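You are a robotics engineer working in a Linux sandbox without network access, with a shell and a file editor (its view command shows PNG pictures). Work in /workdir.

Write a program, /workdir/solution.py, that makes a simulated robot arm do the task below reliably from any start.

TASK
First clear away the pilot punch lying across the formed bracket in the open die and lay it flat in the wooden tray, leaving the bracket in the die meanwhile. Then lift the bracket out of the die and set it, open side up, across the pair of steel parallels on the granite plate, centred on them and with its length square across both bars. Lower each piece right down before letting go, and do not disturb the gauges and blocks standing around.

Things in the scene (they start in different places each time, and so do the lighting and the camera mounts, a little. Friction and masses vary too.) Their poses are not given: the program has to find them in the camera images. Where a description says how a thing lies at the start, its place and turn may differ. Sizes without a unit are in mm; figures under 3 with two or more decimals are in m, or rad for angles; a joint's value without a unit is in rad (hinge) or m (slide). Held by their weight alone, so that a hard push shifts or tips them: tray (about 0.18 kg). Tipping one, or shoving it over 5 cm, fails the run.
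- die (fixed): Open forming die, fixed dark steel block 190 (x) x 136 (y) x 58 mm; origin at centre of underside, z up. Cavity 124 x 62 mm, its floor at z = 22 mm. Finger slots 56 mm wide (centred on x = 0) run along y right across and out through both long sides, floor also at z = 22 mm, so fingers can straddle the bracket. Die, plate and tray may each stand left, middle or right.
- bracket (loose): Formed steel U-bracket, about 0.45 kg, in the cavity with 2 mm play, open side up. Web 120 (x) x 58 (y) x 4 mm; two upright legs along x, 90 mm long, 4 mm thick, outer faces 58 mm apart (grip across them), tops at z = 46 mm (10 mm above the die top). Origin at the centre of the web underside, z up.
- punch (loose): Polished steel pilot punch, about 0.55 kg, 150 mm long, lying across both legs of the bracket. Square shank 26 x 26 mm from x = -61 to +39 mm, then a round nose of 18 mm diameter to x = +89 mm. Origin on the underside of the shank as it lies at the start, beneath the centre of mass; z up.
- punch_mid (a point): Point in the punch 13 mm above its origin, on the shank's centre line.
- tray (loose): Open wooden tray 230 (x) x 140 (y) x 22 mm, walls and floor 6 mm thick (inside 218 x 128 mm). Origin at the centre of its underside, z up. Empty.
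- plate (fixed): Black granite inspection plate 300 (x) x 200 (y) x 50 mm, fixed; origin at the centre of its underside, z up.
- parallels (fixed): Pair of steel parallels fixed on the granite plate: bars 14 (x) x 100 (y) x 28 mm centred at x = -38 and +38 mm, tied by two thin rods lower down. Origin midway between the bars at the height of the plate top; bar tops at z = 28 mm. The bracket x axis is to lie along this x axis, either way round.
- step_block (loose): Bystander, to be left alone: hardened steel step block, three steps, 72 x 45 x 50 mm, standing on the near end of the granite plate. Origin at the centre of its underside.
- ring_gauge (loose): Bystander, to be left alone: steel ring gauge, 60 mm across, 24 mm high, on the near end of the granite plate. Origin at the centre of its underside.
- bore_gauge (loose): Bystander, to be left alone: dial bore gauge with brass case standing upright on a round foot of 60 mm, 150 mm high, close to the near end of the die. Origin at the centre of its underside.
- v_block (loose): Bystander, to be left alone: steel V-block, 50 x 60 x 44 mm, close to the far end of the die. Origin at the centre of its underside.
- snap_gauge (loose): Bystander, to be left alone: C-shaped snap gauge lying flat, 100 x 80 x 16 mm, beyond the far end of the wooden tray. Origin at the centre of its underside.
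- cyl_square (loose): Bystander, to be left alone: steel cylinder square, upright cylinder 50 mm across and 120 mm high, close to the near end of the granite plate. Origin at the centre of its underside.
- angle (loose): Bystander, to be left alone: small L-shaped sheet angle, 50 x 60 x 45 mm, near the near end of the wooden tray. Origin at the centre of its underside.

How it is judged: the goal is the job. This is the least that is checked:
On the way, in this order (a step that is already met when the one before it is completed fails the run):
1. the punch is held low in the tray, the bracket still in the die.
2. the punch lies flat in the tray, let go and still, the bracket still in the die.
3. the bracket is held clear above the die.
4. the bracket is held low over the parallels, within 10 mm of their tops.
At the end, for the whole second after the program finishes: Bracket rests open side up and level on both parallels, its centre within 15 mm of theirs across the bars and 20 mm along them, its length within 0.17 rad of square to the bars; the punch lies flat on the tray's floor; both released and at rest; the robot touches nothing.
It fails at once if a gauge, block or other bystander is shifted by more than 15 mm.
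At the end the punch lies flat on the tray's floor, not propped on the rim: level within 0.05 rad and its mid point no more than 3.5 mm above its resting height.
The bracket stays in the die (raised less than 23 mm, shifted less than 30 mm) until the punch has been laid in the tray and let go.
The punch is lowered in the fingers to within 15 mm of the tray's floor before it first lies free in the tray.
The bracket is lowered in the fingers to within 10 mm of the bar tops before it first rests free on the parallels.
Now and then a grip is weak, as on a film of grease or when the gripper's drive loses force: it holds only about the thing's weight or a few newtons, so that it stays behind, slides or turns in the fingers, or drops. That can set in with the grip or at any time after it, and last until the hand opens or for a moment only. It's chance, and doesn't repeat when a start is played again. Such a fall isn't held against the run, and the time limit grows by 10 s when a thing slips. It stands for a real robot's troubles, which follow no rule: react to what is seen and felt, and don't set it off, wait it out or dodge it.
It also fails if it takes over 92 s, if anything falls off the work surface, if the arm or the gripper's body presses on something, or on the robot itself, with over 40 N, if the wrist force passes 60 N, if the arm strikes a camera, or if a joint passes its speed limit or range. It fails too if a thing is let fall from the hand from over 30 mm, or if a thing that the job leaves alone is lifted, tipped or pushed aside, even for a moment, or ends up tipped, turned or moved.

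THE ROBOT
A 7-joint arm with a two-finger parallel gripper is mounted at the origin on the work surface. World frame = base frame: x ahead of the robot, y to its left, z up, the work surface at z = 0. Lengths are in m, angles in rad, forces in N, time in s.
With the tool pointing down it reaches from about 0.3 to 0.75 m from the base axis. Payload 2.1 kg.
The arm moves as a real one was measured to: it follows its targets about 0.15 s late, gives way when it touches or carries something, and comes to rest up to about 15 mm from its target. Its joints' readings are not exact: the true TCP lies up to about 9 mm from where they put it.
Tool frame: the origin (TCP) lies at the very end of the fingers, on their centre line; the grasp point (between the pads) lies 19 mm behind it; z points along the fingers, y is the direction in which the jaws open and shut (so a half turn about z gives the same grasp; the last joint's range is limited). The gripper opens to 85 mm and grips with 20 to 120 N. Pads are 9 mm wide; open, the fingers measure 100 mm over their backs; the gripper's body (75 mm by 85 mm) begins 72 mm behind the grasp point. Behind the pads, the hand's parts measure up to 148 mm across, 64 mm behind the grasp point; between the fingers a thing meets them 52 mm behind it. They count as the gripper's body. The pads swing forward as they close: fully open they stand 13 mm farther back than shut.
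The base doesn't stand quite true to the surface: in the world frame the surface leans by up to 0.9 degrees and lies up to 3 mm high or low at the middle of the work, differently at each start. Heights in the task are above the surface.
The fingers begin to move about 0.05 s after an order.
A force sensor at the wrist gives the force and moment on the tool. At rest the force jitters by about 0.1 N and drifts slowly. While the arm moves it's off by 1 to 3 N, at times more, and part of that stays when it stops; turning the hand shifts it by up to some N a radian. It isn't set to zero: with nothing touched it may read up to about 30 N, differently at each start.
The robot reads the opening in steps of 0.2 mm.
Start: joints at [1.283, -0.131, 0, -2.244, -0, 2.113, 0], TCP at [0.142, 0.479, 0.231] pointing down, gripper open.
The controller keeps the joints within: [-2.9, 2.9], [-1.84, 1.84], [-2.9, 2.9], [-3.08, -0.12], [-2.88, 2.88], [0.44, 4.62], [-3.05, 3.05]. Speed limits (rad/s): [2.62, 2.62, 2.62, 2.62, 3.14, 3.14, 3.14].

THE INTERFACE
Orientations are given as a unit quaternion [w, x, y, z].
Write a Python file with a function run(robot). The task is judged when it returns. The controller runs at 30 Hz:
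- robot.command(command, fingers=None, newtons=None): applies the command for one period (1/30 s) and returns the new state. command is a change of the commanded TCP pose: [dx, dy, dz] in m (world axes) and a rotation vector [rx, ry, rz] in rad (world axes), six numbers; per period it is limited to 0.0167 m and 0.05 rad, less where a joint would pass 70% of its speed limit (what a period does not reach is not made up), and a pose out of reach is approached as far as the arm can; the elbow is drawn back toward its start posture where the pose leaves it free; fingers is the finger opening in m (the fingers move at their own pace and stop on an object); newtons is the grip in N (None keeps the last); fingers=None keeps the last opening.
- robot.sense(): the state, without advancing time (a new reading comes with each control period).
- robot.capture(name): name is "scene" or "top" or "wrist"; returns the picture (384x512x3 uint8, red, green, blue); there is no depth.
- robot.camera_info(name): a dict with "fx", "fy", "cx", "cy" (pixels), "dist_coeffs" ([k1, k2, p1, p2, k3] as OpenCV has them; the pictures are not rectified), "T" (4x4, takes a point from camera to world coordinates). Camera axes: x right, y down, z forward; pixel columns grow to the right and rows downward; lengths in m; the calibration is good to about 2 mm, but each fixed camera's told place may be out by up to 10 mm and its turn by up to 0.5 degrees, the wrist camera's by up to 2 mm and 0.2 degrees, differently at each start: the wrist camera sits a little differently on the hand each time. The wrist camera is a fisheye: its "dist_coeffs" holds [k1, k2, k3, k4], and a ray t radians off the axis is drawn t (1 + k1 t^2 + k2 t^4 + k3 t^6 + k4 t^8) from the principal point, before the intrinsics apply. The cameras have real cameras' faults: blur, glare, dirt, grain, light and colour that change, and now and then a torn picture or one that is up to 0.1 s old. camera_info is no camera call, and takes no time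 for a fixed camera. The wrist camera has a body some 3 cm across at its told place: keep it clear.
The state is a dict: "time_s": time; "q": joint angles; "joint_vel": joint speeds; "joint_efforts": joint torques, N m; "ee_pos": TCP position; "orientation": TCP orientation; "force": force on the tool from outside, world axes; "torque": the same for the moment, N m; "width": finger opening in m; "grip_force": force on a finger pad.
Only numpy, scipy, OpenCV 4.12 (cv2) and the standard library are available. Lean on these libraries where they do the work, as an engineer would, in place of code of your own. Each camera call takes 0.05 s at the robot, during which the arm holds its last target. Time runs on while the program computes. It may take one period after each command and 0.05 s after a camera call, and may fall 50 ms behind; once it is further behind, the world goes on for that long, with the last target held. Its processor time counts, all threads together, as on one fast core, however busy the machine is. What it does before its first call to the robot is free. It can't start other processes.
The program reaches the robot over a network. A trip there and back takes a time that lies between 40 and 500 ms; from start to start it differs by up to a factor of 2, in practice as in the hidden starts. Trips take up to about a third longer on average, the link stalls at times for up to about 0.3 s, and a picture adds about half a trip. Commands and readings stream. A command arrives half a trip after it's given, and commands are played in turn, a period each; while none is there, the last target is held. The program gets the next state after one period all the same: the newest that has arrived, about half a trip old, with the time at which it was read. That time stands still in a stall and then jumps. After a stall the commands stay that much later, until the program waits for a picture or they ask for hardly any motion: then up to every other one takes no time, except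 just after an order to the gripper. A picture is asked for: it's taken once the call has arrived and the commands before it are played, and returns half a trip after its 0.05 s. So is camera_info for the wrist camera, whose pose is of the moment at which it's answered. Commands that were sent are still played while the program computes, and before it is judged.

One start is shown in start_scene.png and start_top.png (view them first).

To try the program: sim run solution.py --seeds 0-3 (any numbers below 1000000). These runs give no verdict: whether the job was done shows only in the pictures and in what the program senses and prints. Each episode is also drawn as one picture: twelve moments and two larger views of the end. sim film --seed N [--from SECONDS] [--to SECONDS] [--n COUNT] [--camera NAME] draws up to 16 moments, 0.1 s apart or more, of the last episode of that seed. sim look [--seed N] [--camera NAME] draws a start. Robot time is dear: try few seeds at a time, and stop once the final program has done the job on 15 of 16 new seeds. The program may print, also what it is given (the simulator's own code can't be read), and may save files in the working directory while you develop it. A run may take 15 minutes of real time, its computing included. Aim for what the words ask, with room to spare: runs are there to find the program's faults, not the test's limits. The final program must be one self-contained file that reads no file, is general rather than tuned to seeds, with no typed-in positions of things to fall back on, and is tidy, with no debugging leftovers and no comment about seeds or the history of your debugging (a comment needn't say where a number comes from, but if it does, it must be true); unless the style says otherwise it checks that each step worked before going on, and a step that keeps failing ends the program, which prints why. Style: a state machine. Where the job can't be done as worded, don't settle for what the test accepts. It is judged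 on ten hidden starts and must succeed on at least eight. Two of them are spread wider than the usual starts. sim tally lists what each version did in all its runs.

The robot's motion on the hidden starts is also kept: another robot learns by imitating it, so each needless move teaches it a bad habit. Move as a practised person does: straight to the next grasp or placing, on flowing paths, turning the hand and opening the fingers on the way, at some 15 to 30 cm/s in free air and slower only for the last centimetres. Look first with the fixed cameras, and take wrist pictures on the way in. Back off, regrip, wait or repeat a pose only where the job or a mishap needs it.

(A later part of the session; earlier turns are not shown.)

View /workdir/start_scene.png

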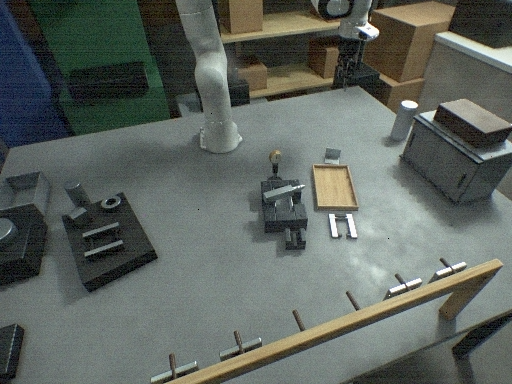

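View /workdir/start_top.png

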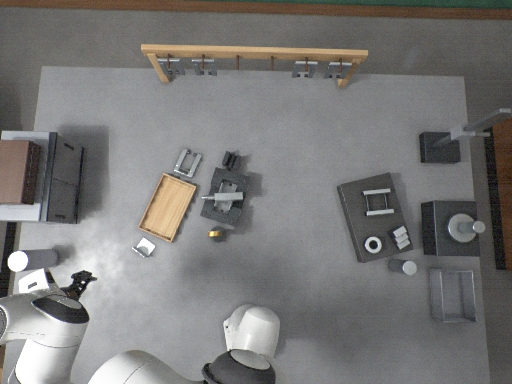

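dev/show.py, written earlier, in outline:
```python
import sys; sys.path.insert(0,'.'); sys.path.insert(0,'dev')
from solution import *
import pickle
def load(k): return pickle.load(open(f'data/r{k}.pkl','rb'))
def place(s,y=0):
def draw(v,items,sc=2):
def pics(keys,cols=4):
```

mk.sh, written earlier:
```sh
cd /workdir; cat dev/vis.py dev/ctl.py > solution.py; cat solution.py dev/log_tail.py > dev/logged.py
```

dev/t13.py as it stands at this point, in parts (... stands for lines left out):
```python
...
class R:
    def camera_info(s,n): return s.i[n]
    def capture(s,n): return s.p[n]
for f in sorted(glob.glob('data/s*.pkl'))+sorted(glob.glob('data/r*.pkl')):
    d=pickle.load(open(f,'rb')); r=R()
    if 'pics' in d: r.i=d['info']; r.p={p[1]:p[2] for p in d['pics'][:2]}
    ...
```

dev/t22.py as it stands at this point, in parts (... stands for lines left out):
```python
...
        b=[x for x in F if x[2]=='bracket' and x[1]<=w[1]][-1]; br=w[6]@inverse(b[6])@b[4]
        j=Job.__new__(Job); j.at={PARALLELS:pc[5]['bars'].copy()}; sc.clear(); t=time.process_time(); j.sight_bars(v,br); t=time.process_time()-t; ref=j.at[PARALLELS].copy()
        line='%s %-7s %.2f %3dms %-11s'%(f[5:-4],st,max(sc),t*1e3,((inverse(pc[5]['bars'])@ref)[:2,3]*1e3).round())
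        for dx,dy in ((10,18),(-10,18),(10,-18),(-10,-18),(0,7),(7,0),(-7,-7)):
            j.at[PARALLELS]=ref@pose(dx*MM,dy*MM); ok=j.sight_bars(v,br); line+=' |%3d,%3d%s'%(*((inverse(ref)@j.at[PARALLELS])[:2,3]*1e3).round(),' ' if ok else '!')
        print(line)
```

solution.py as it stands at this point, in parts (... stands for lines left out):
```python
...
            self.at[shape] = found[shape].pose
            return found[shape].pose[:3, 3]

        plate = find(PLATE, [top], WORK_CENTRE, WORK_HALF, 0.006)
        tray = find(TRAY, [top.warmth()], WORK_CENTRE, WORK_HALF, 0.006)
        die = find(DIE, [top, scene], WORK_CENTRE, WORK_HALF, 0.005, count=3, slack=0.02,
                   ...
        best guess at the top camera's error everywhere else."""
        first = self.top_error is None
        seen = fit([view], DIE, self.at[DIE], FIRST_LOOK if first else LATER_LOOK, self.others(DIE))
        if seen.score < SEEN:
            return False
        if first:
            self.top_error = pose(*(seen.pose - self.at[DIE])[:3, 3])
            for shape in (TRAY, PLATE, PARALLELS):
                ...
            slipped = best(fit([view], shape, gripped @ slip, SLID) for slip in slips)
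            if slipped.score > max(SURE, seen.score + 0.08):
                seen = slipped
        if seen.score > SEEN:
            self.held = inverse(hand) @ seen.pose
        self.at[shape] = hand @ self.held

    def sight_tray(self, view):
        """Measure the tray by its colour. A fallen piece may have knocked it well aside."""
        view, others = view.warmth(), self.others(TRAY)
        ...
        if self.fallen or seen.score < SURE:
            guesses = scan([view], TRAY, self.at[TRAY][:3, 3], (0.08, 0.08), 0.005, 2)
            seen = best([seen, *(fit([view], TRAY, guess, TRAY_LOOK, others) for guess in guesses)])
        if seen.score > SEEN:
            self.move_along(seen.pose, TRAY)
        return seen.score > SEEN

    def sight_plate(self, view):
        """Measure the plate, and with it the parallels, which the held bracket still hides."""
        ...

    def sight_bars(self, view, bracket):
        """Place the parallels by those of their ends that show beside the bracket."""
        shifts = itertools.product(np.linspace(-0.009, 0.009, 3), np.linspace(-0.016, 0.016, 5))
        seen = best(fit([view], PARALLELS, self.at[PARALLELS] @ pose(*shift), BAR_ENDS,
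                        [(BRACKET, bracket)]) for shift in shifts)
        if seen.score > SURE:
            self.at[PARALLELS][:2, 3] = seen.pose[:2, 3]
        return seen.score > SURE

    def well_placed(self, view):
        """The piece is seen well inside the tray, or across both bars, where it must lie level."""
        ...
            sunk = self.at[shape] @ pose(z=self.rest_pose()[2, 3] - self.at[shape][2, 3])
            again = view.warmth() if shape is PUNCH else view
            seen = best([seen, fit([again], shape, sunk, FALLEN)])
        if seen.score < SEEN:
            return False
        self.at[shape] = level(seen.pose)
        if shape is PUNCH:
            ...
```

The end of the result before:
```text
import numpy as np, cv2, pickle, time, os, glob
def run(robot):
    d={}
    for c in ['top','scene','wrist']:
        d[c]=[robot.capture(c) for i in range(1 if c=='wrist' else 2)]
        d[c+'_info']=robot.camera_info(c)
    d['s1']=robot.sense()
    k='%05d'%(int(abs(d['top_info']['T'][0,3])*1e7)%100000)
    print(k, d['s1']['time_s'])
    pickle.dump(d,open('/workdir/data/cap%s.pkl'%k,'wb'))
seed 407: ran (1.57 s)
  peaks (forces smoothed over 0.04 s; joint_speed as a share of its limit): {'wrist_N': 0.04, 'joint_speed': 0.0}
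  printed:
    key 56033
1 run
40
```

```bash
cd /workdir && cat > dev/t23.py <<'E'
from show import *
import glob, solution
class R:
    def camera_info(s,n): return s.i[n]
    def capture(s,n): return s.p[n]
sc={}; _f=solution.fit
def ff(v,s,*a): r=_f(v,s,*a); sc.setdefault(s,[]).append(r); return r
solution.fit=ff; ims=[]
files=sorted(glob.glob('data/sk*.pkl'))
if len(sys.argv)>1: files=sorted(glob.glob('data/s[0-9]*.pkl'))+sorted(glob.glob('data/r*.pkl'))
for f in files:
    d=pickle.load(open(f,'rb')); r=R()
    if 'pics' in d: r.i=d['info']; r.p={p[1]:p[2] for p in d['pics'][:2]}
    else: r.i={c:d[c+'_info'] for c in('top','scene')}; r.p={c:d[c][1] for c in r.i}
    j=Job.__new__(Job); j.robot=r; j.at={}; j.fallen=False; j.todo=list(PIECES); sc.clear(); n=j.survey()
    q=inverse(j.at[DIE])@j.at[PUNCH]; P=inverse(j.at[PLATE])
    print('%-7s pl %.2f tr %.2f die %s punch %s %.2f bars'%(f[5:-4],sc[PLATE][0].score,sc[TRAY][0].score,np.round([x.score for x in sc[DIE]],2),(q[:2,3]*1e3).round(0),yaw_of(q)),' '.join('%.2f%s%s'%(x.score,((P@x.pose)[:2,3]*1e3).round(0),'*' if np.allclose(x.pose,j.at[PARALLELS]) else '') for x in sc[PARALLELS]))
    v=j.first_top; im=draw(v,list(j.at.items()),2)[190:490,220:820].copy(); cv2.putText(im,f[5:-4],(3,14),0,.5,(255,255,0),1); ims.append(im)
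while len(ims)%21: ims.append(ims[0]*0)
for k in range(0,len(ims),21): cv2.imwrite('pics/s%d.png'%(k//21),np.vstack([np.hstack(ims[k+r:k+r+3]) for r in range(0,21,3)])[:,:,::-1])
E
python3 dev/t23.py
```

View /workdir/pics/s0.png

View /workdir/pics/s1.png

```text
sk06016 pl 0.58 tr 0.75 die [0.7  0.43 0.7 ] punch [ 6. -2.] 1.12 bars 0.95[ 49. -17.]* 0.59[ 32. -18.]
sk07498 pl 0.62 tr 0.83 die [0.62 0.61 0.4 ] punch [15.  3.] 1.95 bars 0.93[62. 15.]* 0.93[62. 15.]
sk11125 pl 0.67 tr 0.65 die [0.6 0.6 0.6] punch [-19.  -2.] 1.80 bars 0.93[64. 14.]* 0.43[70. -4.]
sk13052 pl 0.46 tr 0.67 die [0.57 0.57 0.39] punch [2. 2.] 1.86 bars 0.90[42.  8.]* 0.65[24. 11.]
sk18016 pl 0.66 tr 0.65 die [0.64 0.64 0.38] punch [16. -3.] 1.33 bars 0.82[61.  0.]* 0.64[64. 20.]
sk18044 pl 0.57 tr 0.64 die [0.68 0.47 0.43] punch [10.  1.] 1.14 bars 0.82[ 58. -29.]* 0.74[ 51. -10.]
sk19198 pl 0.52 tr 0.56 die [0.69 0.69 0.35] punch [13. -5.] 1.41 bars 0.84[94. 26.]* 0.81[92. 36.]
sk25536 pl 0.66 tr 0.64 die [0.7  0.43 0.35] punch [-20.  -0.] 1.69 bars 0.90[56. 12.]* 0.59[39. 14.]
sk26362 pl 0.66 tr 0.78 die [0.63 0.43 0.45] punch [-9. -5.] 1.13 bars 0.88[54.  8.] 0.88[54.  8.]*
sk27831 pl 0.64 tr 0.78 die [0.68 0.68 0.4 ] punch [-12.  -4.] 1.66 bars 0.89[43.  9.]* 0.87[41. 16.]
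sk37411 pl 0.53 tr 0.67 die [0.68 0.68 0.68] punch [17. -5.] 1.88 bars 0.80[42. 15.]* 0.53[26. 15.]
sk39730 pl 0.74 tr 0.82 die [0.62 0.62 0.62] punch [17.  1.] 1.90 bars 0.93[56. 10.]* 0.65[57. 37.]
sk41466 pl 0.46 tr 0.70 die [0.62 0.38 0.61] punch [-6.  3.] 1.90 bars 0.91[ 53. -13.]* 0.58[ 57. -49.]
sk43465 pl 0.81 tr 0.72 die [0.72 0.72 0.44] punch [-14.  -3.] 1.57 bars 0.85[ 52. -20.]* 0.72[56.  1.]
sk44446 pl 0.66 tr 0.60 die [0.63 0.42 0.37] punch [3. 2.] 1.27 bars 0.87[61.  3.]* 0.66[62. 24.]
sk45007 pl 0.74 tr 0.76 die [0.64 0.64 0.64] punch [2. 6.] 1.85 bars 0.84[47. 16.]* 0.83[45. 20.]
sk49158 pl 0.45 tr 0.66 die [0.49 0.18 0.49] punch [8. 4.] 1.28 bars 0.91[49.  5.]* 0.47[59. 30.]
sk51719 pl 0.61 tr 0.71 die [0.57 0.57 0.57] punch [-2.  1.] 1.13 bars 0.84[53. 28.] 0.84[53. 28.]*
sk54803 pl 0.52 tr 0.55 die [0.57 0.57 0.37] punch [-1. -5.] 1.90 bars 0.88[51.  5.]* 0.88[51.  5.]
sk55936 pl 0.46 tr 0.62 die [0.61 0.61 0.61] punch [17. -4.] 1.12 bars 0.82[52.  7.]* 0.59[58. 27.]
sk56033 pl 0.43 tr 0.62 die [0.61 0.61 0.61] punch [17. -1.] 1.73 bars 0.82[108.  17.] 0.82[108.  16.]*
sk56085 pl 0.64 tr 0.71 die [0.68 0.68 0.35] punch [-20.  -1.] 1.85 bars 0.81[43.  9.]* 0.81[44.  7.]
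sk57843 pl 0.59 tr 0.61 die [0.59 0.38 0.59] punch [-9.  2.] 1.36 bars 0.93[ 58. -22.]* 0.76[ 45. -40.]
sk58668 pl 0.70 tr 0.75 die [0.64 0.64 0.4 ] punch [-6. -5.] 2.03 bars 0.94[49. -3.]* 0.57[ 53. -29.]
sk59305 pl 0.62 tr 0.81 die [0.58 0.58 0.58] punch [-15.  -1.] 1.34 bars 0.87[ 47. -17.]* 0.69[50.  3.]
sk59455 pl 0.71 tr 0.70 die [0.58 0.58 0.41] punch [-16.  -4.] 1.29 bars 0.93[ 60. -29.]* 0.77[ 52. -46.]
sk61087 pl 0.62 tr 0.69 die [0.52 0.35 0.53] punch [20. -5.] 1.22 bars 0.89[52.  1.]* 0.62[ 45. -19.]
sk61607 pl 0.59 tr 0.70 die [0.72 0.46 0.38] punch [15.  0.] 1.87 bars 0.85[54.  1.]* 0.82[57. 10.]
sk61975 pl 0.58 tr 0.66 die [0.68 0.39 0.39] punch [-14.   2.] 1.73 bars 0.92[48. 12.]* 0.66[50. 36.]
sk63660 pl 0.72 tr 0.79 die [0.68 0.68 0.34] punch [3. 2.] 1.23 bars 0.93[45.  5.]* 0.93[45.  5.]
sk65093 pl 0.56 tr 0.74 die [0.7 0.7 0.7] punch [ 5. -3.] 2.06 bars 0.85[ 62. -16.]* 0.83[ 62. -25.]
sk68902 pl 0.62 tr 0.77 die [0.57 0.34 0.57] punch [-6. -3.] 1.31 bars 0.90[46. -2.]* 0.55[118. -24.]
sk70760 pl 0.74 tr 0.59 die [0.67 0.67 0.44] punch [1. 5.] 1.37 bars 0.85[56. 10.]* 0.73[61. 29.]
sk71406 pl 0.75 tr 0.81 die [0.65 0.66 0.65] punch [4. 1.] 1.48 bars 0.85[53. 28.]* 0.72[56.  9.]
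sk74228 pl 0.70 tr 0.67 die [0.5  0.33 0.23] punch [10.  0.] 1.86 bars 0.84[ 63. -11.]* 0.84[62. -4.]
sk75697 pl 0.48 tr 0.76 die [0.63 0.35 0.24] punch [ 6. -3.] 1.52 bars 0.82[44. 16.]* 0.59[27. 10.]
sk77728 pl 0.63 tr 0.66 die [0.64 0.64 0.42] punch [-4.  5.] 1.28 bars 0.80[65. -1.]* 0.73[ 60. -20.]
sk82670 pl 0.72 tr 0.65 die [0.66 0.66 0.66] punch [17. -1.] 1.37 bars 0.84[57. 11.]* 0.74[58. 32.]
sk84259 pl 0.61 tr 0.56 die [0.51 0.51 0.35] punch [13. -3.] 1.32 bars 0.96[53.  3.]* 0.73[57. 24.]
sk90632 pl 0.75 tr 0.71 die [0.71 0.47 0.4 ] punch [-2.  6.] 1.13 bars 0.82[40. 20.]* 0.54[114.   3.]
sk99206 pl 0.85 tr 0.76 die [0.73 0.42 0.36] punch [ 1. -6.] 1.32 bars 0.86[53.  2.]* 0.76[ 50. -18.]
```

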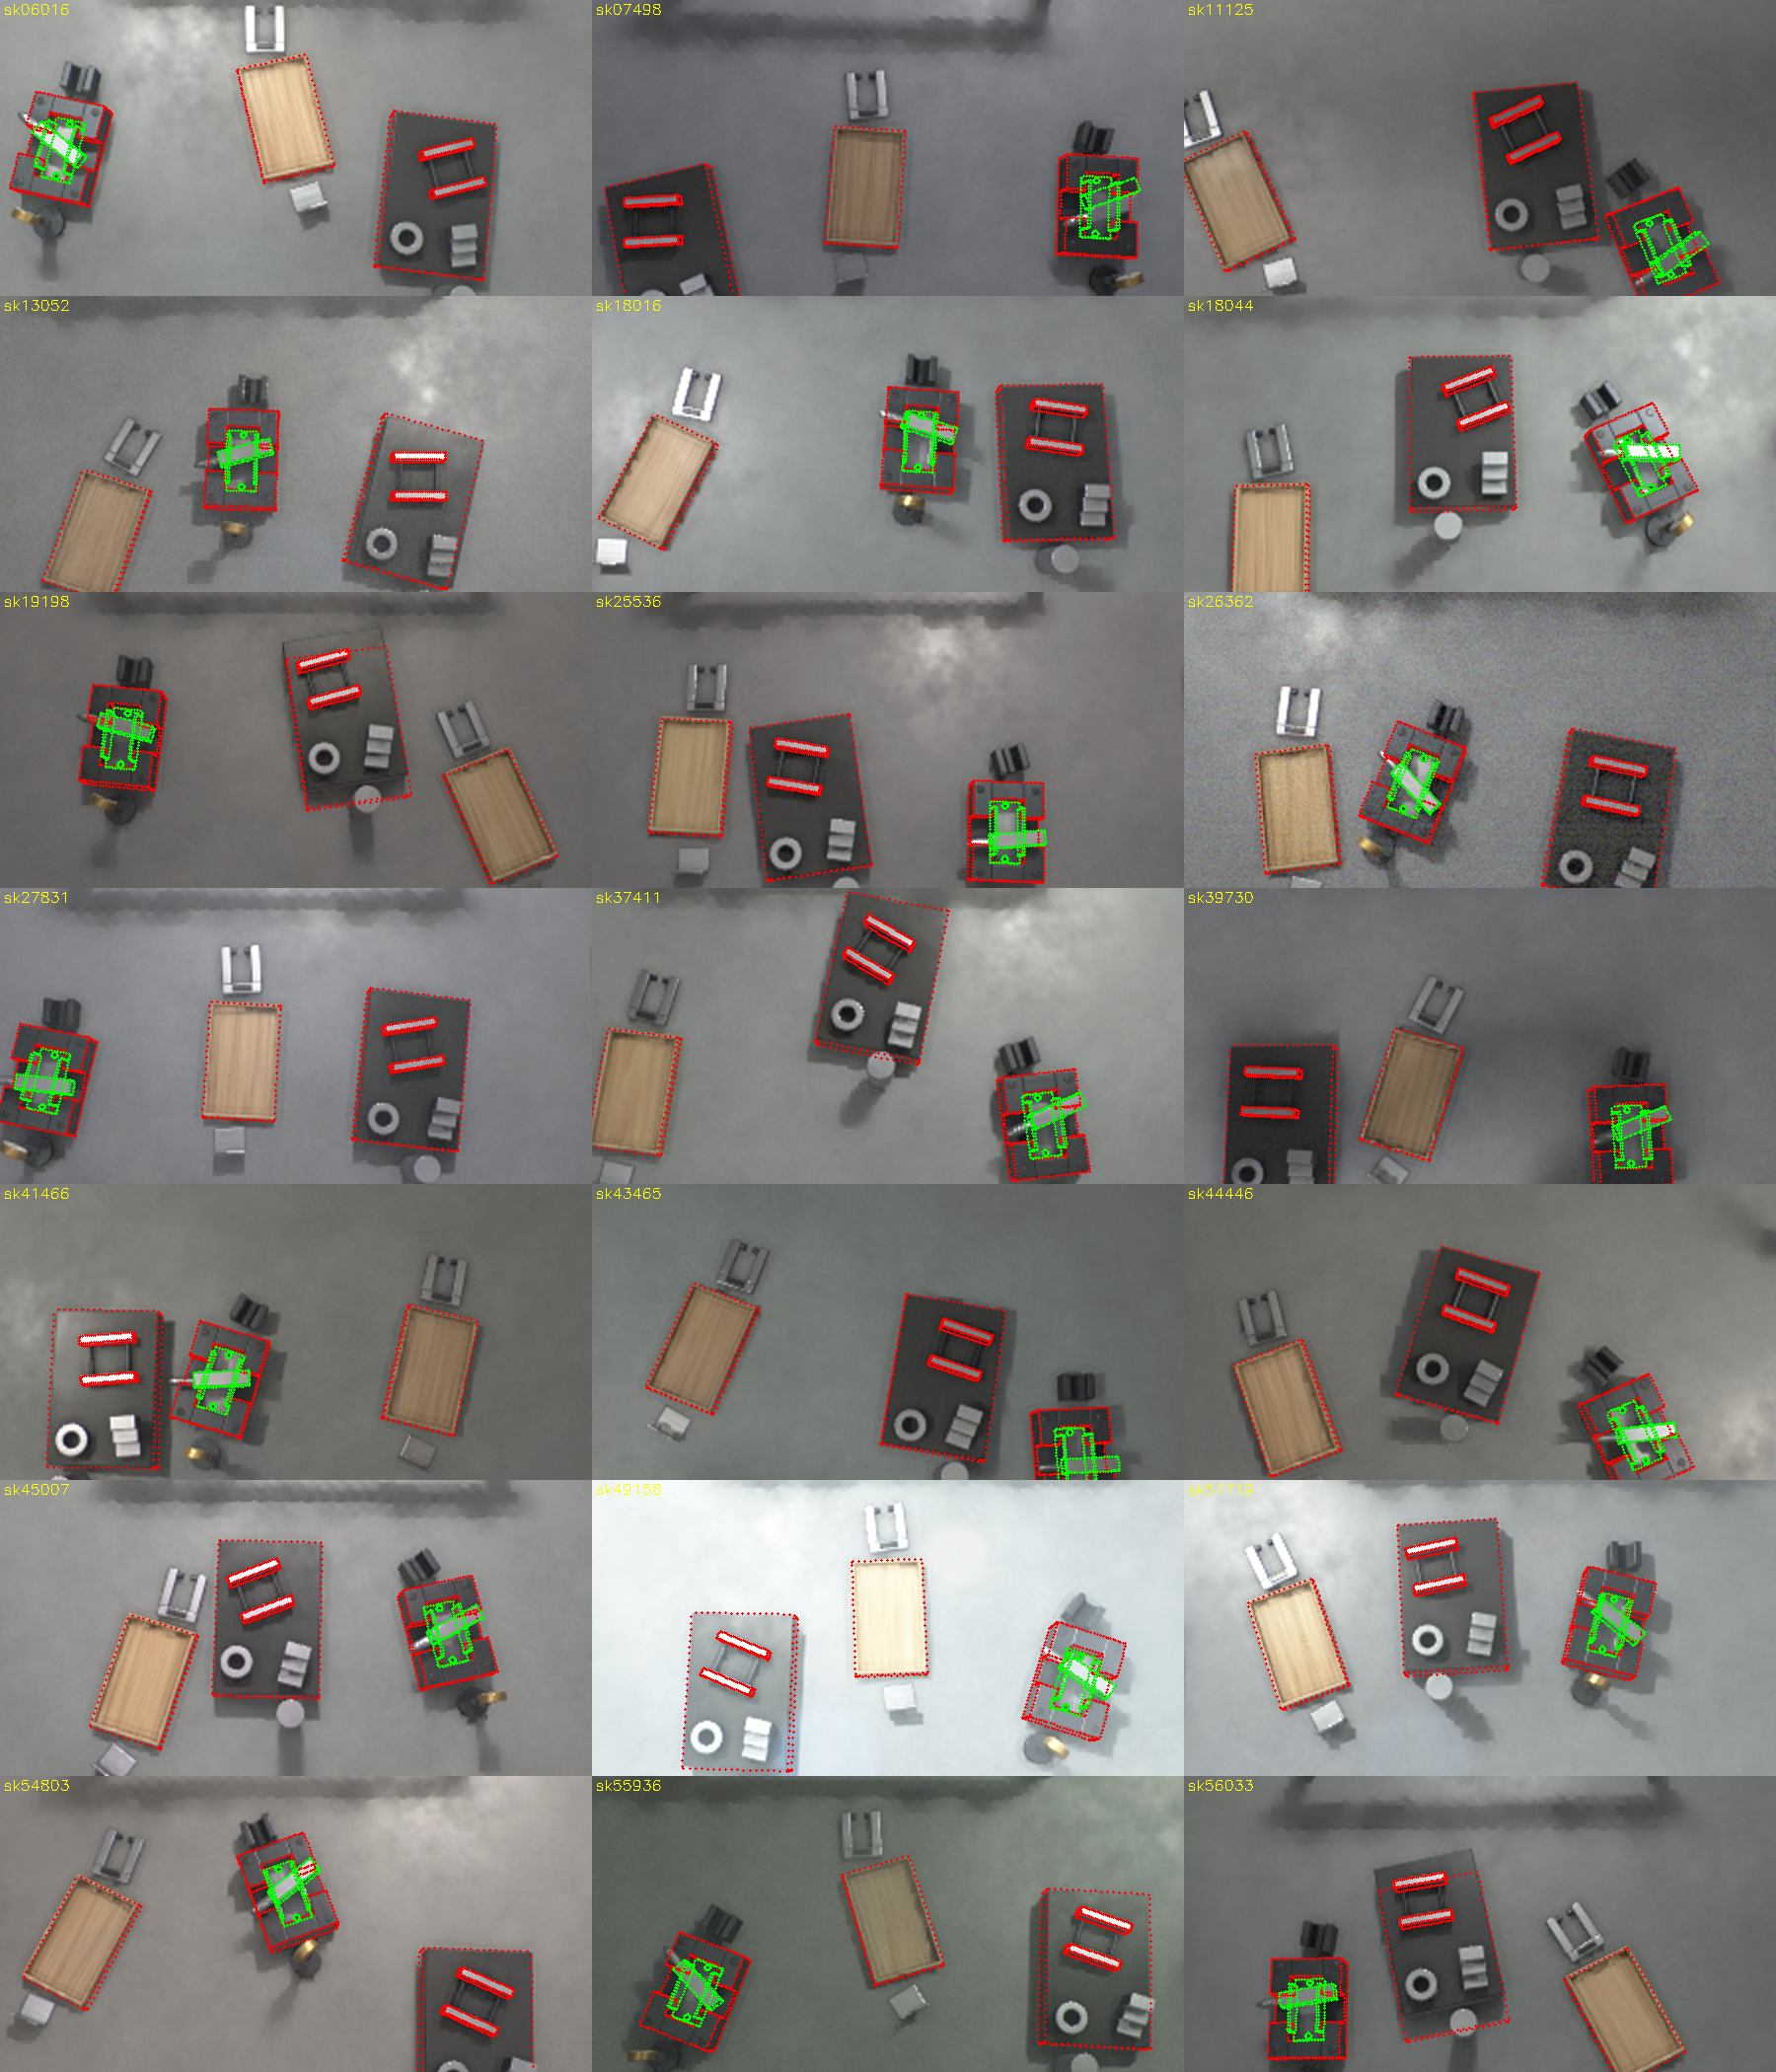

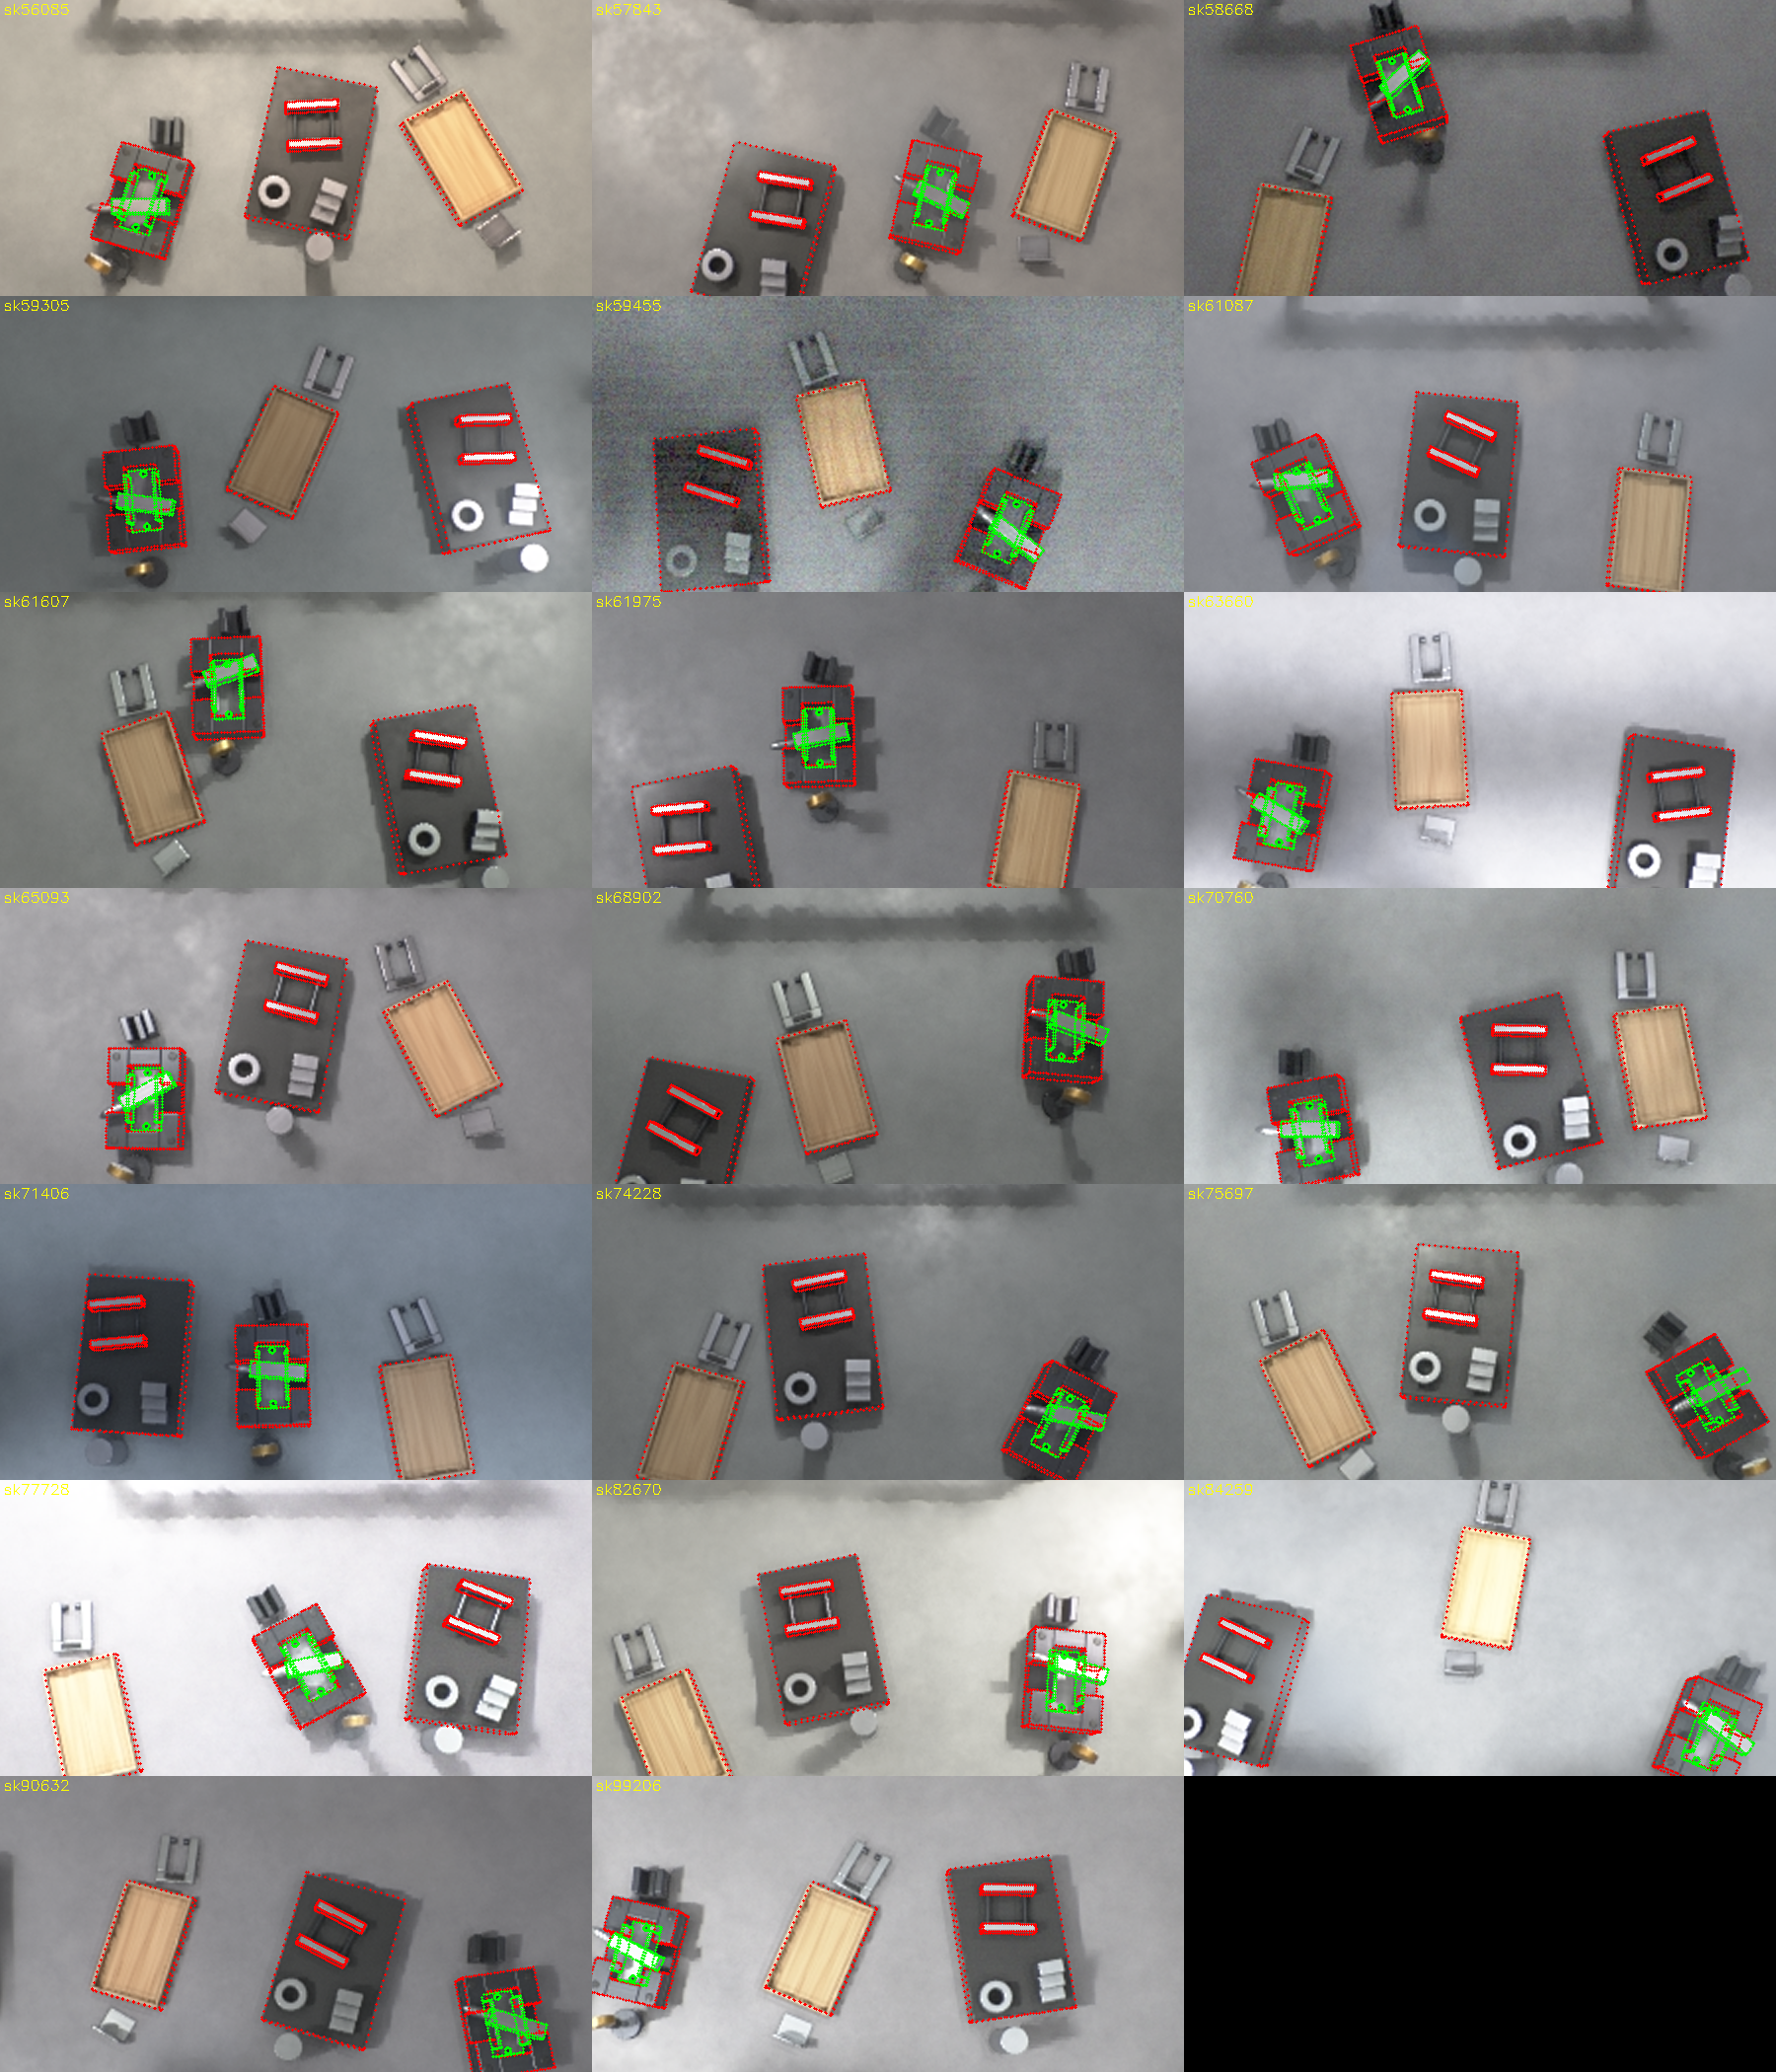

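```bash
cd /workdir && python3 - <<'E'
p='dev/ctl.py'; s=open(p).read()
for a,b in [
("plate = find(PLATE, [top], WORK_CENTRE, WORK_HALF, 0.006)","plate = find(PLATE, [top], WORK_CENTRE, WORK_HALF, 0.006, count=6)"),
("""        if seen.score > SEEN:
            self.move_along(seen.pose, PLATE, PARALLELS)
""","""        if seen.score > SEEN:
            # A shift beyond the top camera's error means that it mistook the plate's dim edges.
            mistaken = np.linalg.norm((seen.pose - self.at[PLATE])[:2, 3]) > 0.03
            self.move_along(seen.pose, *([PLATE] if mistaken else [PLATE, PARALLELS]))
"""),
("""        shifts = itertools.product(np.linspace(-0.009, 0.009, 3), np.linspace(-0.016, 0.016, 5))
        seen = best(fit([view], PARALLELS, self.at[PARALLELS] @ pose(*shift), BAR_ENDS,
                        [(BRACKET, bracket)]) for shift in shifts)
        if seen.score > SURE:
            self.at[PARALLELS][:2, 3] = seen.pose[:2, 3]
        return seen.score > SURE
""","""        fits = []
        for across in ((-9, 0, 9), (-27, -18, 18, 27)):  # mm; farther out only if in doubt
            fits += [fit([view], PARALLELS, self.at[PARALLELS] @ pose(x * MM, y * MM), BAR_ENDS,
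                         [(BRACKET, bracket)]) for x in across for y in (-16, -8, 0, 8, 16)]
            seen = best(fits)
            if seen.score > CLEAN:
                break
        if seen.score > SURE:
            self.at[PARALLELS][:2, 3] = seen.pose[:2, 3]
        return seen.score > SURE
"""),
("""        if seen.score < SEEN:
            return False
        self.at[shape] = level(seen.pose)""","""        if seen.score < (SEEN if shape is PUNCH else FOUND):
            return False
        self.at[shape] = level(seen.pose)"""),
]:
    assert s.count(a)==1,a; s=s.replace(a,b)
open(p,'w').write(s)
E
sh dev/mk.sh; awk 'length>100' solution.py
sed -i "s/sc\[PLATE\]\[0\].score/max(x.score for x in sc[PLATE])/; s/for x in sc\[PARALLELS\]))/for x in sc[PARALLELS]),'plates',' '.join('%.2f@%.0f'%(x.score,(P@x.pose)[0,3]*1e3) for x in sc[PLATE]))/" dev/t23.py
(python3 dev/t23.py x; python3 dev/t23.py) | sed -E 's/ tr .* bars / /'
sed -i 's/((10,18),(-10,18),(10,-18),(-10,-18),(0,7),(7,0),(-7,-7))/((10,18),(-10,-18),(18,0),(-18,5),(25,10),(-25,-10),(30,0))/' dev/t22.py; python3 dev/t22.py
```

```text
s0      pl 0.71 0.91[57.  9.]* 0.49[63. 31.] plates 0.71@-0 0.71@-0 0.26@46 0.71@0 0.37@-53 0.34@49
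s1      pl 0.72 0.90[64.  2.]* 0.50[ 66. -15.] plates 0.72@0 0.56@21 0.43@-37 0.72@0 0.43@-54 0.22@73
s10     pl 0.79 0.93[ 57. -20.]* 0.73[ 63. -41.] plates 0.79@-0 0.78@0 0.78@-0 0.38@-50 0.79@0 0.48@113
s11     pl 0.63 0.90[42. -1.]* 0.59[114. -25.] plates 0.63@-0 0.63@0 0.63@-1 0.31@-69 0.35@48 0.63@-0
s12     pl 0.48 0.86[45. 15.]* 0.72[41. 35.] plates 0.48@-0 0.36@-17 0.47@-1 0.33@0 0.32@49 0.33@49
s13     pl 0.76 0.90[ 44. -15.] 0.90[ 44. -15.]* plates 0.76@0 0.51@0 0.41@-61 0.75@0 0.41@-62 0.76@0
s14     pl 0.64 0.91[64. 14.]* 0.91[64. 14.] plates 0.64@-0 0.64@-0 0.39@50 0.64@0 0.37@-28 0.64@-0
s15     pl 0.64 0.97[ 60. -15.]* 0.97[ 60. -15.] plates 0.64@-0 0.64@0 0.45@-19 0.64@-0 0.23@-3 0.21@28
s2      pl 0.77 0.87[ 43. -17.]* 0.67[38. 15.] plates 0.76@0 0.77@0 0.73@-0 0.38@50 0.40@-68 0.76@0
s3      pl 0.72 0.94[58. -7.]* 0.52[ 61. -34.] plates 0.72@0 0.71@-0 0.36@49 0.71@-0 0.42@-1 0.34@0
s4      pl 0.57 0.93[44. -3.] 0.93[45. -3.]* plates 0.57@0 0.46@28 0.57@0 0.33@-66 0.32@96 0.28@-8
s5      pl 0.66 0.82[40. 12.]* 0.43[115.  12.] plates 0.66@0 0.38@2 0.46@-56 0.66@1 0.46@-56 0.66@-0
s6      pl 0.78 0.82[ 54. -11.]* 0.73[48.  9.] plates 0.78@-0 0.59@-21 0.78@0 0.51@-55 0.50@-72 0.78@-0
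s7      pl 0.62 0.90[53. -0.]* 0.55[37.  1.] plates 0.61@-0 0.37@-56 0.62@-0 0.62@-0 0.36@-59 0.62@0
s8      pl 0.72 0.93[51.  6.]* 0.52[59. 31.] plates 0.72@0 0.59@17 0.72@-0 0.46@-0 0.37@-61 0.58@17
s9      pl 0.77 0.94[50.  7.]* 0.54[46. 23.] plates 0.77@0 0.57@0 0.77@0 0.77@0 0.32@-62 0.76@-0
r01029  pl 0.59 0.95[ 55. -23.]* 0.61[52. -6.] plates 0.59@-0 0.47@1 0.34@53 0.42@162 0.59@0 0.32@-51
r07780  pl 0.72 0.85[ 42. -21.]* 0.83[ 44. -10.] plates 0.72@0 0.61@23 0.45@-64 0.72@-0 0.72@0 0.40@80
r09757  pl 0.65 0.85[62. -8.]* 0.74[ 63. -28.] plates 0.65@0 0.42@50 0.48@0 0.65@-0 0.42@50 0.32@51
r14020  pl 0.65 0.91[64. 14.]* 0.91[64. 14.] plates 0.64@-0 0.65@0 0.38@49 0.37@-28 0.64@0 0.64@-0
r20826  pl 0.74 0.87[60. 25.]* 0.39[61.  3.] plates 0.74@-0 0.40@-40 0.74@-0 0.21@122 0.40@-41 0.31@186
r24499  pl 0.72 0.90[64.  2.]* 0.51[62. 20.] plates 0.72@0 0.56@21 0.43@-36 0.72@0 0.43@-54 0.22@85
r31059  pl 0.66 0.85[49. 27.]* 0.69[56.  8.] plates 0.66@0 0.44@-49 0.39@34 0.36@-309 0.66@-0 0.39@-0
r42995  pl 0.76 0.90[ 44. -15.]* 0.49[40.  8.] plates 0.76@0 0.55@0 0.76@0 0.39@-62 0.51@21 0.39@-62
r44582  pl 0.79 0.82[ 53. -21.]* 0.64[ 58. -42.] plates 0.79@-0 0.79@-0 0.79@0 0.79@-0 0.79@-0 0.41@-50
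r45173  pl 0.63 0.90[53. -0.]* 0.52[38.  2.] plates 0.62@-0 0.37@-56 0.62@-0 0.63@-0 0.38@-57 0.62@0
r46197  pl 0.75 0.94[50.  7.]* 0.56[45. 25.] plates 0.75@0 0.55@0 0.75@0 0.75@0 0.31@-63 0.75@-0
r47804  pl 0.48 0.86[45. 15.]* 0.75[50. -4.] plates 0.47@-0 0.36@-16 0.48@-0 0.33@50 0.32@49 0.26@-69
r56130  pl 0.64 0.97[ 60. -15.] 0.97[ 60. -15.]* plates 0.64@-0 0.64@0 0.43@-19 0.63@-0 0.22@17 0.25@-28
r57721  pl 0.65 0.86[52. -7.]* 0.76[54. 13.] plates 0.65@0 0.65@-0 0.65@0 0.33@-62 0.34@5 0.34@4
r63888  pl 0.71 0.94[58. -7.]* 0.56[ 61. -29.] plates 0.71@0 0.71@0 0.32@50 0.71@0 0.42@-0 0.29@-0
r68883  pl 0.63 0.90[42. -1.]* 0.60[114. -25.] plates 0.63@-0 0.63@-0 0.63@0 0.63@0 0.63@-0 0.31@48
r72977  pl 0.61 0.90[64. 20.]* 0.56[ 54. -10.] plates 0.61@0 0.61@-0 0.35@1 0.61@-0 0.38@-24 0.31@78
r72978  pl 0.61 0.90[64. 20.]* 0.56[ 54. -10.] plates 0.61@0 0.61@-0 0.35@1 0.61@-0 0.38@-24 0.31@78
r73261  pl 0.76 0.91[46. 17.]* 0.77[32.  5.] plates 0.76@-0 0.50@-29 0.55@-0 0.45@-72 0.57@22 0.44@-72
r75558  pl 0.73 0.93[52.  6.]* 0.51[59. 32.] plates 0.73@0 0.59@18 0.73@-0 0.48@0 0.37@-62 0.59@17
r77189  pl 0.79 0.82[ 55. -11.]* 0.71[ 61. -30.] plates 0.79@0 0.79@0 0.55@-18 0.50@-49 0.47@99 0.56@47
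r82367  pl 0.57 0.83[ 44. -34.]* 0.71[ 41. -14.] plates 0.56@0 0.57@0 0.36@-52 0.36@-59 0.56@0 0.37@49
r89068  pl 0.76 0.87[ 43. -17.]* 0.70[39.  9.] plates 0.76@-0 0.76@-0 0.76@-0 0.38@50 0.42@-71 0.45@28
r90275  pl 0.77 0.94[ 57. -20.]* 0.74[ 63. -41.] plates 0.77@-0 0.77@-0 0.77@-0 0.39@-50 0.77@-0 0.48@113
r95915  pl 0.66 0.82[40. 11.]* 0.43[115.  12.] plates 0.66@0 0.38@2 0.46@-56 0.46@-57 0.66@0 0.66@-0
r99300  pl 0.57 0.93[45. -3.] 0.93[45. -3.]* plates 0.56@0 0.47@28 0.57@0 0.33@-66 0.31@96 0.28@-7
r99919  pl 0.71 0.91[57. 10.]* 0.49[63. 30.] plates 0.71@-0 0.71@0 0.71@0 0.26@46 0.37@-53 0.34@49
sk06016 pl 0.58 0.95[ 49. -17.]* 0.59[ 32. -18.] plates 0.58@0 0.45@-28 0.58@0 0.37@-66 0.58@-0 0.37@-68
sk07498 pl 0.63 0.93[62. 14.]* 0.93[62. 14.] plates 0.62@-0 0.63@-0 0.62@0 0.62@-0 0.38@-39 0.32@-59
sk11125 pl 0.67 0.93[64. 14.]* 0.43[70. -3.] plates 0.67@-0 0.67@0 0.63@-15 0.63@-16 0.63@-15 0.67@0
sk13052 pl 0.46 0.90[43.  4.]* 0.66[25.  7.] plates 0.46@0 0.40@-33 0.40@-33 0.46@0 0.46@0 0.36@23
sk18016 pl 0.66 0.82[61.  0.]* 0.64[64. 20.] plates 0.66@-0 0.48@-18 0.66@-0 0.34@32 0.35@48 0.41@0
sk18044 pl 0.57 0.82[ 58. -29.]* 0.74[ 51. -10.] plates 0.57@0 0.48@-0 0.39@-32 0.57@0 0.38@-222 0.43@82
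sk19198 pl 0.52 0.84[94. 26.]* 0.81[92. 36.] plates 0.52@0 0.46@36 0.43@69 0.48@1 0.43@-20 0.40@119
sk25536 pl 0.66 0.90[56. 12.]* 0.59[39. 14.] plates 0.66@0 0.66@0 0.52@-32 0.38@-63 0.66@0 0.30@-0
sk26362 pl 0.66 0.88[54.  8.] 0.88[54.  8.]* plates 0.66@0 0.44@-25 0.44@-0 0.43@-60 0.48@19 0.65@-0
sk27831 pl 0.64 0.89[43.  9.]* 0.87[40. 16.] plates 0.64@-0 0.64@0 0.51@-44 0.48@-29 0.42@-65 0.33@49
sk37411 pl 0.53 0.80[42. 16.]* 0.53[25. 15.] plates 0.53@-0 0.47@-38 0.45@48 0.35@-56 0.53@-0 0.24@-327
sk39730 pl 0.74 0.93[56. 10.]* 0.65[57. 37.] plates 0.74@0 0.51@23 0.74@0 0.44@-60 0.74@0 0.74@0
sk41466 pl 0.46 0.91[ 53. -13.]* 0.58[ 57. -49.] plates 0.46@0 0.40@0 0.31@-9 0.34@-37 0.28@-45 0.29@46
sk43465 pl 0.81 0.85[ 52. -21.]* 0.72[56.  1.] plates 0.81@0 0.81@0 0.49@0 0.81@0 0.47@-57 0.81@0
sk44446 pl 0.67 0.87[60.  3.]* 0.66[62. 24.] plates 0.66@-1 0.40@-8 0.67@-0 0.45@-36 0.66@-1 0.44@-53
sk45007 pl 0.74 0.84[47. 16.]* 0.83[45. 20.] plates 0.74@0 0.66@-42 0.66@-42 0.61@79 0.74@0 0.53@44
sk49158 pl 0.45 0.91[49.  4.]* 0.47[59. 30.] plates 0.45@-0 0.30@-21 0.45@0 0.45@0 0.29@49 0.23@-59
sk51719 pl 0.61 0.84[53. 28.] 0.84[53. 28.]* plates 0.61@-0 0.41@-33 0.44@-50 0.46@-0 0.60@0 0.39@-102
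sk54803 pl 0.53 0.88[51.  5.] 0.89[51.  5.]* plates 0.52@-0 0.34@-37 0.28@5 0.53@0 0.21@-30 0.19@-52
sk55936 pl 0.46 0.82[52.  7.]* 0.59[58. 27.] plates 0.46@-0 0.37@-36 0.26@-19 0.23@49 0.34@50 0.42@96
sk56033 pl 0.55 0.82[60. 17.]* 0.82[60. 16.] plates 0.43@-48 0.55@0 0.44@-46 0.44@30 0.29@-112 0.42@-50
sk56085 pl 0.64 0.81[43.  9.]* 0.81[44.  7.] plates 0.64@-0 0.45@-43 0.45@-42 0.64@0 0.43@76 0.38@-56
sk57843 pl 0.59 0.93[ 58. -22.]* 0.76[ 45. -40.] plates 0.59@-0 0.46@-0 0.43@-72 0.43@-21 0.42@-21 0.29@48
sk58668 pl 0.70 0.94[49. -3.]* 0.58[ 53. -29.] plates 0.70@-0 0.69@-0 0.70@0 0.69@-0 0.41@-52 0.35@92
sk59305 pl 0.62 0.87[ 47. -17.]* 0.69[50.  3.] plates 0.62@-0 0.33@-19 0.49@0 0.32@-71 0.62@0 0.32@49
sk59455 pl 0.71 0.93[ 60. -29.]* 0.77[ 52. -46.] plates 0.71@-0 0.71@0 0.44@-50 0.47@-24 0.26@3 0.29@68
sk61087 pl 0.62 0.89[52.  1.]* 0.62[ 45. -19.] plates 0.62@0 0.52@-47 0.47@37 0.62@0 0.39@101 0.42@-84
sk61607 pl 0.59 0.85[54.  1.]* 0.82[57. 10.] plates 0.59@0 0.59@-0 0.42@-0 0.59@-0 0.32@306 0.28@49
sk61975 pl 0.58 0.92[48. 12.]* 0.66[50. 36.] plates 0.58@0 0.45@-23 0.48@0 0.33@44 0.35@-70 0.31@-165
sk63660 pl 0.73 0.93[45.  5.] 0.93[45.  5.]* plates 0.72@-0 0.73@0 0.72@-0 0.28@-80 0.34@-24 0.36@-64
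sk65093 pl 0.56 0.85[ 62. -16.]* 0.78[ 61. -29.] plates 0.56@-0 0.51@-17 0.41@-17 0.56@0 0.39@-50 0.56@-0
sk68902 pl 0.62 0.90[45. -2.]* 0.55[118. -24.] plates 0.62@-0 0.41@-46 0.62@-0 0.36@-70 0.37@47 0.62@-1
sk70760 pl 0.74 0.85[56. 10.]* 0.73[62. 29.] plates 0.74@0 0.46@-21 0.54@17 0.74@0 0.74@0 0.45@51
sk71406 pl 0.75 0.85[54. 28.]* 0.72[57.  9.] plates 0.75@0 0.45@20 0.75@0 0.39@-61 0.75@0 0.75@0
sk74228 pl 0.70 0.84[ 63. -11.]* 0.84[62. -4.] plates 0.70@-0 0.63@-37 0.63@-38 0.70@-0 0.46@-52 0.41@102
sk75697 pl 0.48 0.82[44. 16.]* 0.59[27. 10.] plates 0.48@0 0.32@-40 0.33@-6 0.42@1 0.47@-32 0.38@30
sk77728 pl 0.64 0.79[64. -1.]* 0.73[ 60. -20.] plates 0.63@-0 0.50@-42 0.64@-1 0.64@-0 0.41@28 0.63@-1
sk82670 pl 0.72 0.84[57. 11.]* 0.74[58. 32.] plates 0.72@0 0.56@-20 0.53@35 0.55@-51 0.72@-0 0.72@-0
sk84259 pl 0.61 0.96[54.  3.]* 0.73[57. 24.] plates 0.61@0 0.34@-0 0.61@-0 0.27@64 0.36@16 0.25@54
sk90632 pl 0.75 0.82[40. 20.]* 0.54[114.   3.] plates 0.75@0 0.73@0 0.73@-0 0.73@-0 0.47@-58 0.73@0
sk99206 pl 0.85 0.86[53.  2.]* 0.76[ 50. -18.] plates 0.85@0 0.56@-0 0.85@-0 0.43@-60 0.85@0 0.84@-0
r01029 release 0.84  78ms [-0.  1.]   |  0,  0  |  0,  0  |  0,  0  |  0,  0  |  0,  0  |  0,  0  |  0,  0 
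r09757 release 0.71 198ms [-3.  2.]   |  0,  0  |  0, -1  | -1, -2  |  0,  0  |  0, -1  |  0,  0  |  0,  0 
r24499 release 0.76  81ms [-3.  1.]   |  0,  0  |  0,  0  |  0,  0  |  0,  0  |  0,  0  |  0,  0  |  0,  0 
r31059 lower   0.82  77ms [ 3. -3.]   | -2,  3  | -2,  3  | -2,  3  | -2,  3  |  0,  0  | -2,  3  | -2,  3 
r31059 release 0.72  70ms [-0. -0.]   |  0,  0  |  0,  0  |  0,  0  |  0,  0  |  0,  0  |  0,  0  |  0,  0 
r42995 release 0.83  77ms [-3. -7.]   |  0,  0  |  0,  0  |  0,  0  |  0,  0  |  0,  0  |  0,  0  |  0,  0 
r44582 release 0.79  78ms [-2.  2.]   |  0,  0  |  0,  0  |  0,  0  |  0,  0  |  0,  0  |  0,  0  |  0,  0 
r45173 release 0.79  77ms [-2. -4.]   |  0,  0  |  0,  0  |  0,  0  |  0,  0  |  0,  0  |  0,  0  |  0,  0 
r46197 release 0.75  74ms [-2. -0.]   |  0,  0  |  0,  0  |  0,  0  |  0,  0  |  0,  0  |  0,  0  |  0,  0 
r57721 release 0.71 195ms [-2.  1.]   |  0,  0  |  0,  0  |  0,  0  |  0,  0  |  0,  0  |  0,  0  |  0,  0 
r63888 release 0.68 169ms [-3. -0.]   |  0,  0  |  0,  0  |  0,  0  |  0,  0  |  0,  0  |  0,  0  |  0,  0 
r72977 lower   0.83  79ms [1. 2.]     |  0,  0  |  0,  0  |  0,  0  |  0,  0  |  0,  0  |  0,  0  |  0,  0 
r72977 release 0.82  71ms [-0. -0.]   |  0,  0  |  0,  0  |  0,  0  |  0,  0  |  0,  0  |  0,  0  |  0,  0 
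r72978 release 0.79  83ms [-3.  1.]   |  0,  0  |  0,  0  |  0,  0  |  0,  0  |  0,  0  |  0,  0  |  0,  0 
r73261 release 0.80  78ms [-2.  1.]   |  0,  0  |  0,  0  |  0,  0  |  0,  0  |  0,  0  |  0,  0  |  0,  0 
r75558 release 0.84  80ms [-4. -1.]   |  0,  0  |  0,  0  |  0,  0  |  0,  0  |  0,  0  |  0,  0  |  0,  0 
r77189 release 0.78  76ms [ 1. -2.]   |  0,  0  |  0,  0  |  0,  0  |  0,  0  |  0,  0  |  0,  0  |  0,  0 
r82367 lower   0.82  65ms [ 1. -0.]   |  2,  2  |  0,  0  |  2,  2  |  0,  0  |  0,  0  |  0,  0  |  0,  0 
r82367 release 0.75  80ms [ 0. -0.]   |  0,  0  |  0,  0  |  0,  0  |  0,  0  |  0,  0  |  0,  0  |  0,  0 
r89068 release 0.80  74ms [-4.  4.]   |  0,  0  |  0,  0  |  0,  0  |  0,  0  |  0,  0  |  0,  0  |  0,  0 
r95915 release 0.77  87ms [4. 1.]     |  0,  0  |  0,  0  |  0,  0  |  0,  0  |  0,  0  |  0,  0  |  0,  0 
r99300 release 0.81  79ms [-1.  5.]   |  0,  0  |  0,  0  |  0,  0  |  0,  0  |  0,  0  |  0,  0  |  0,  0
```

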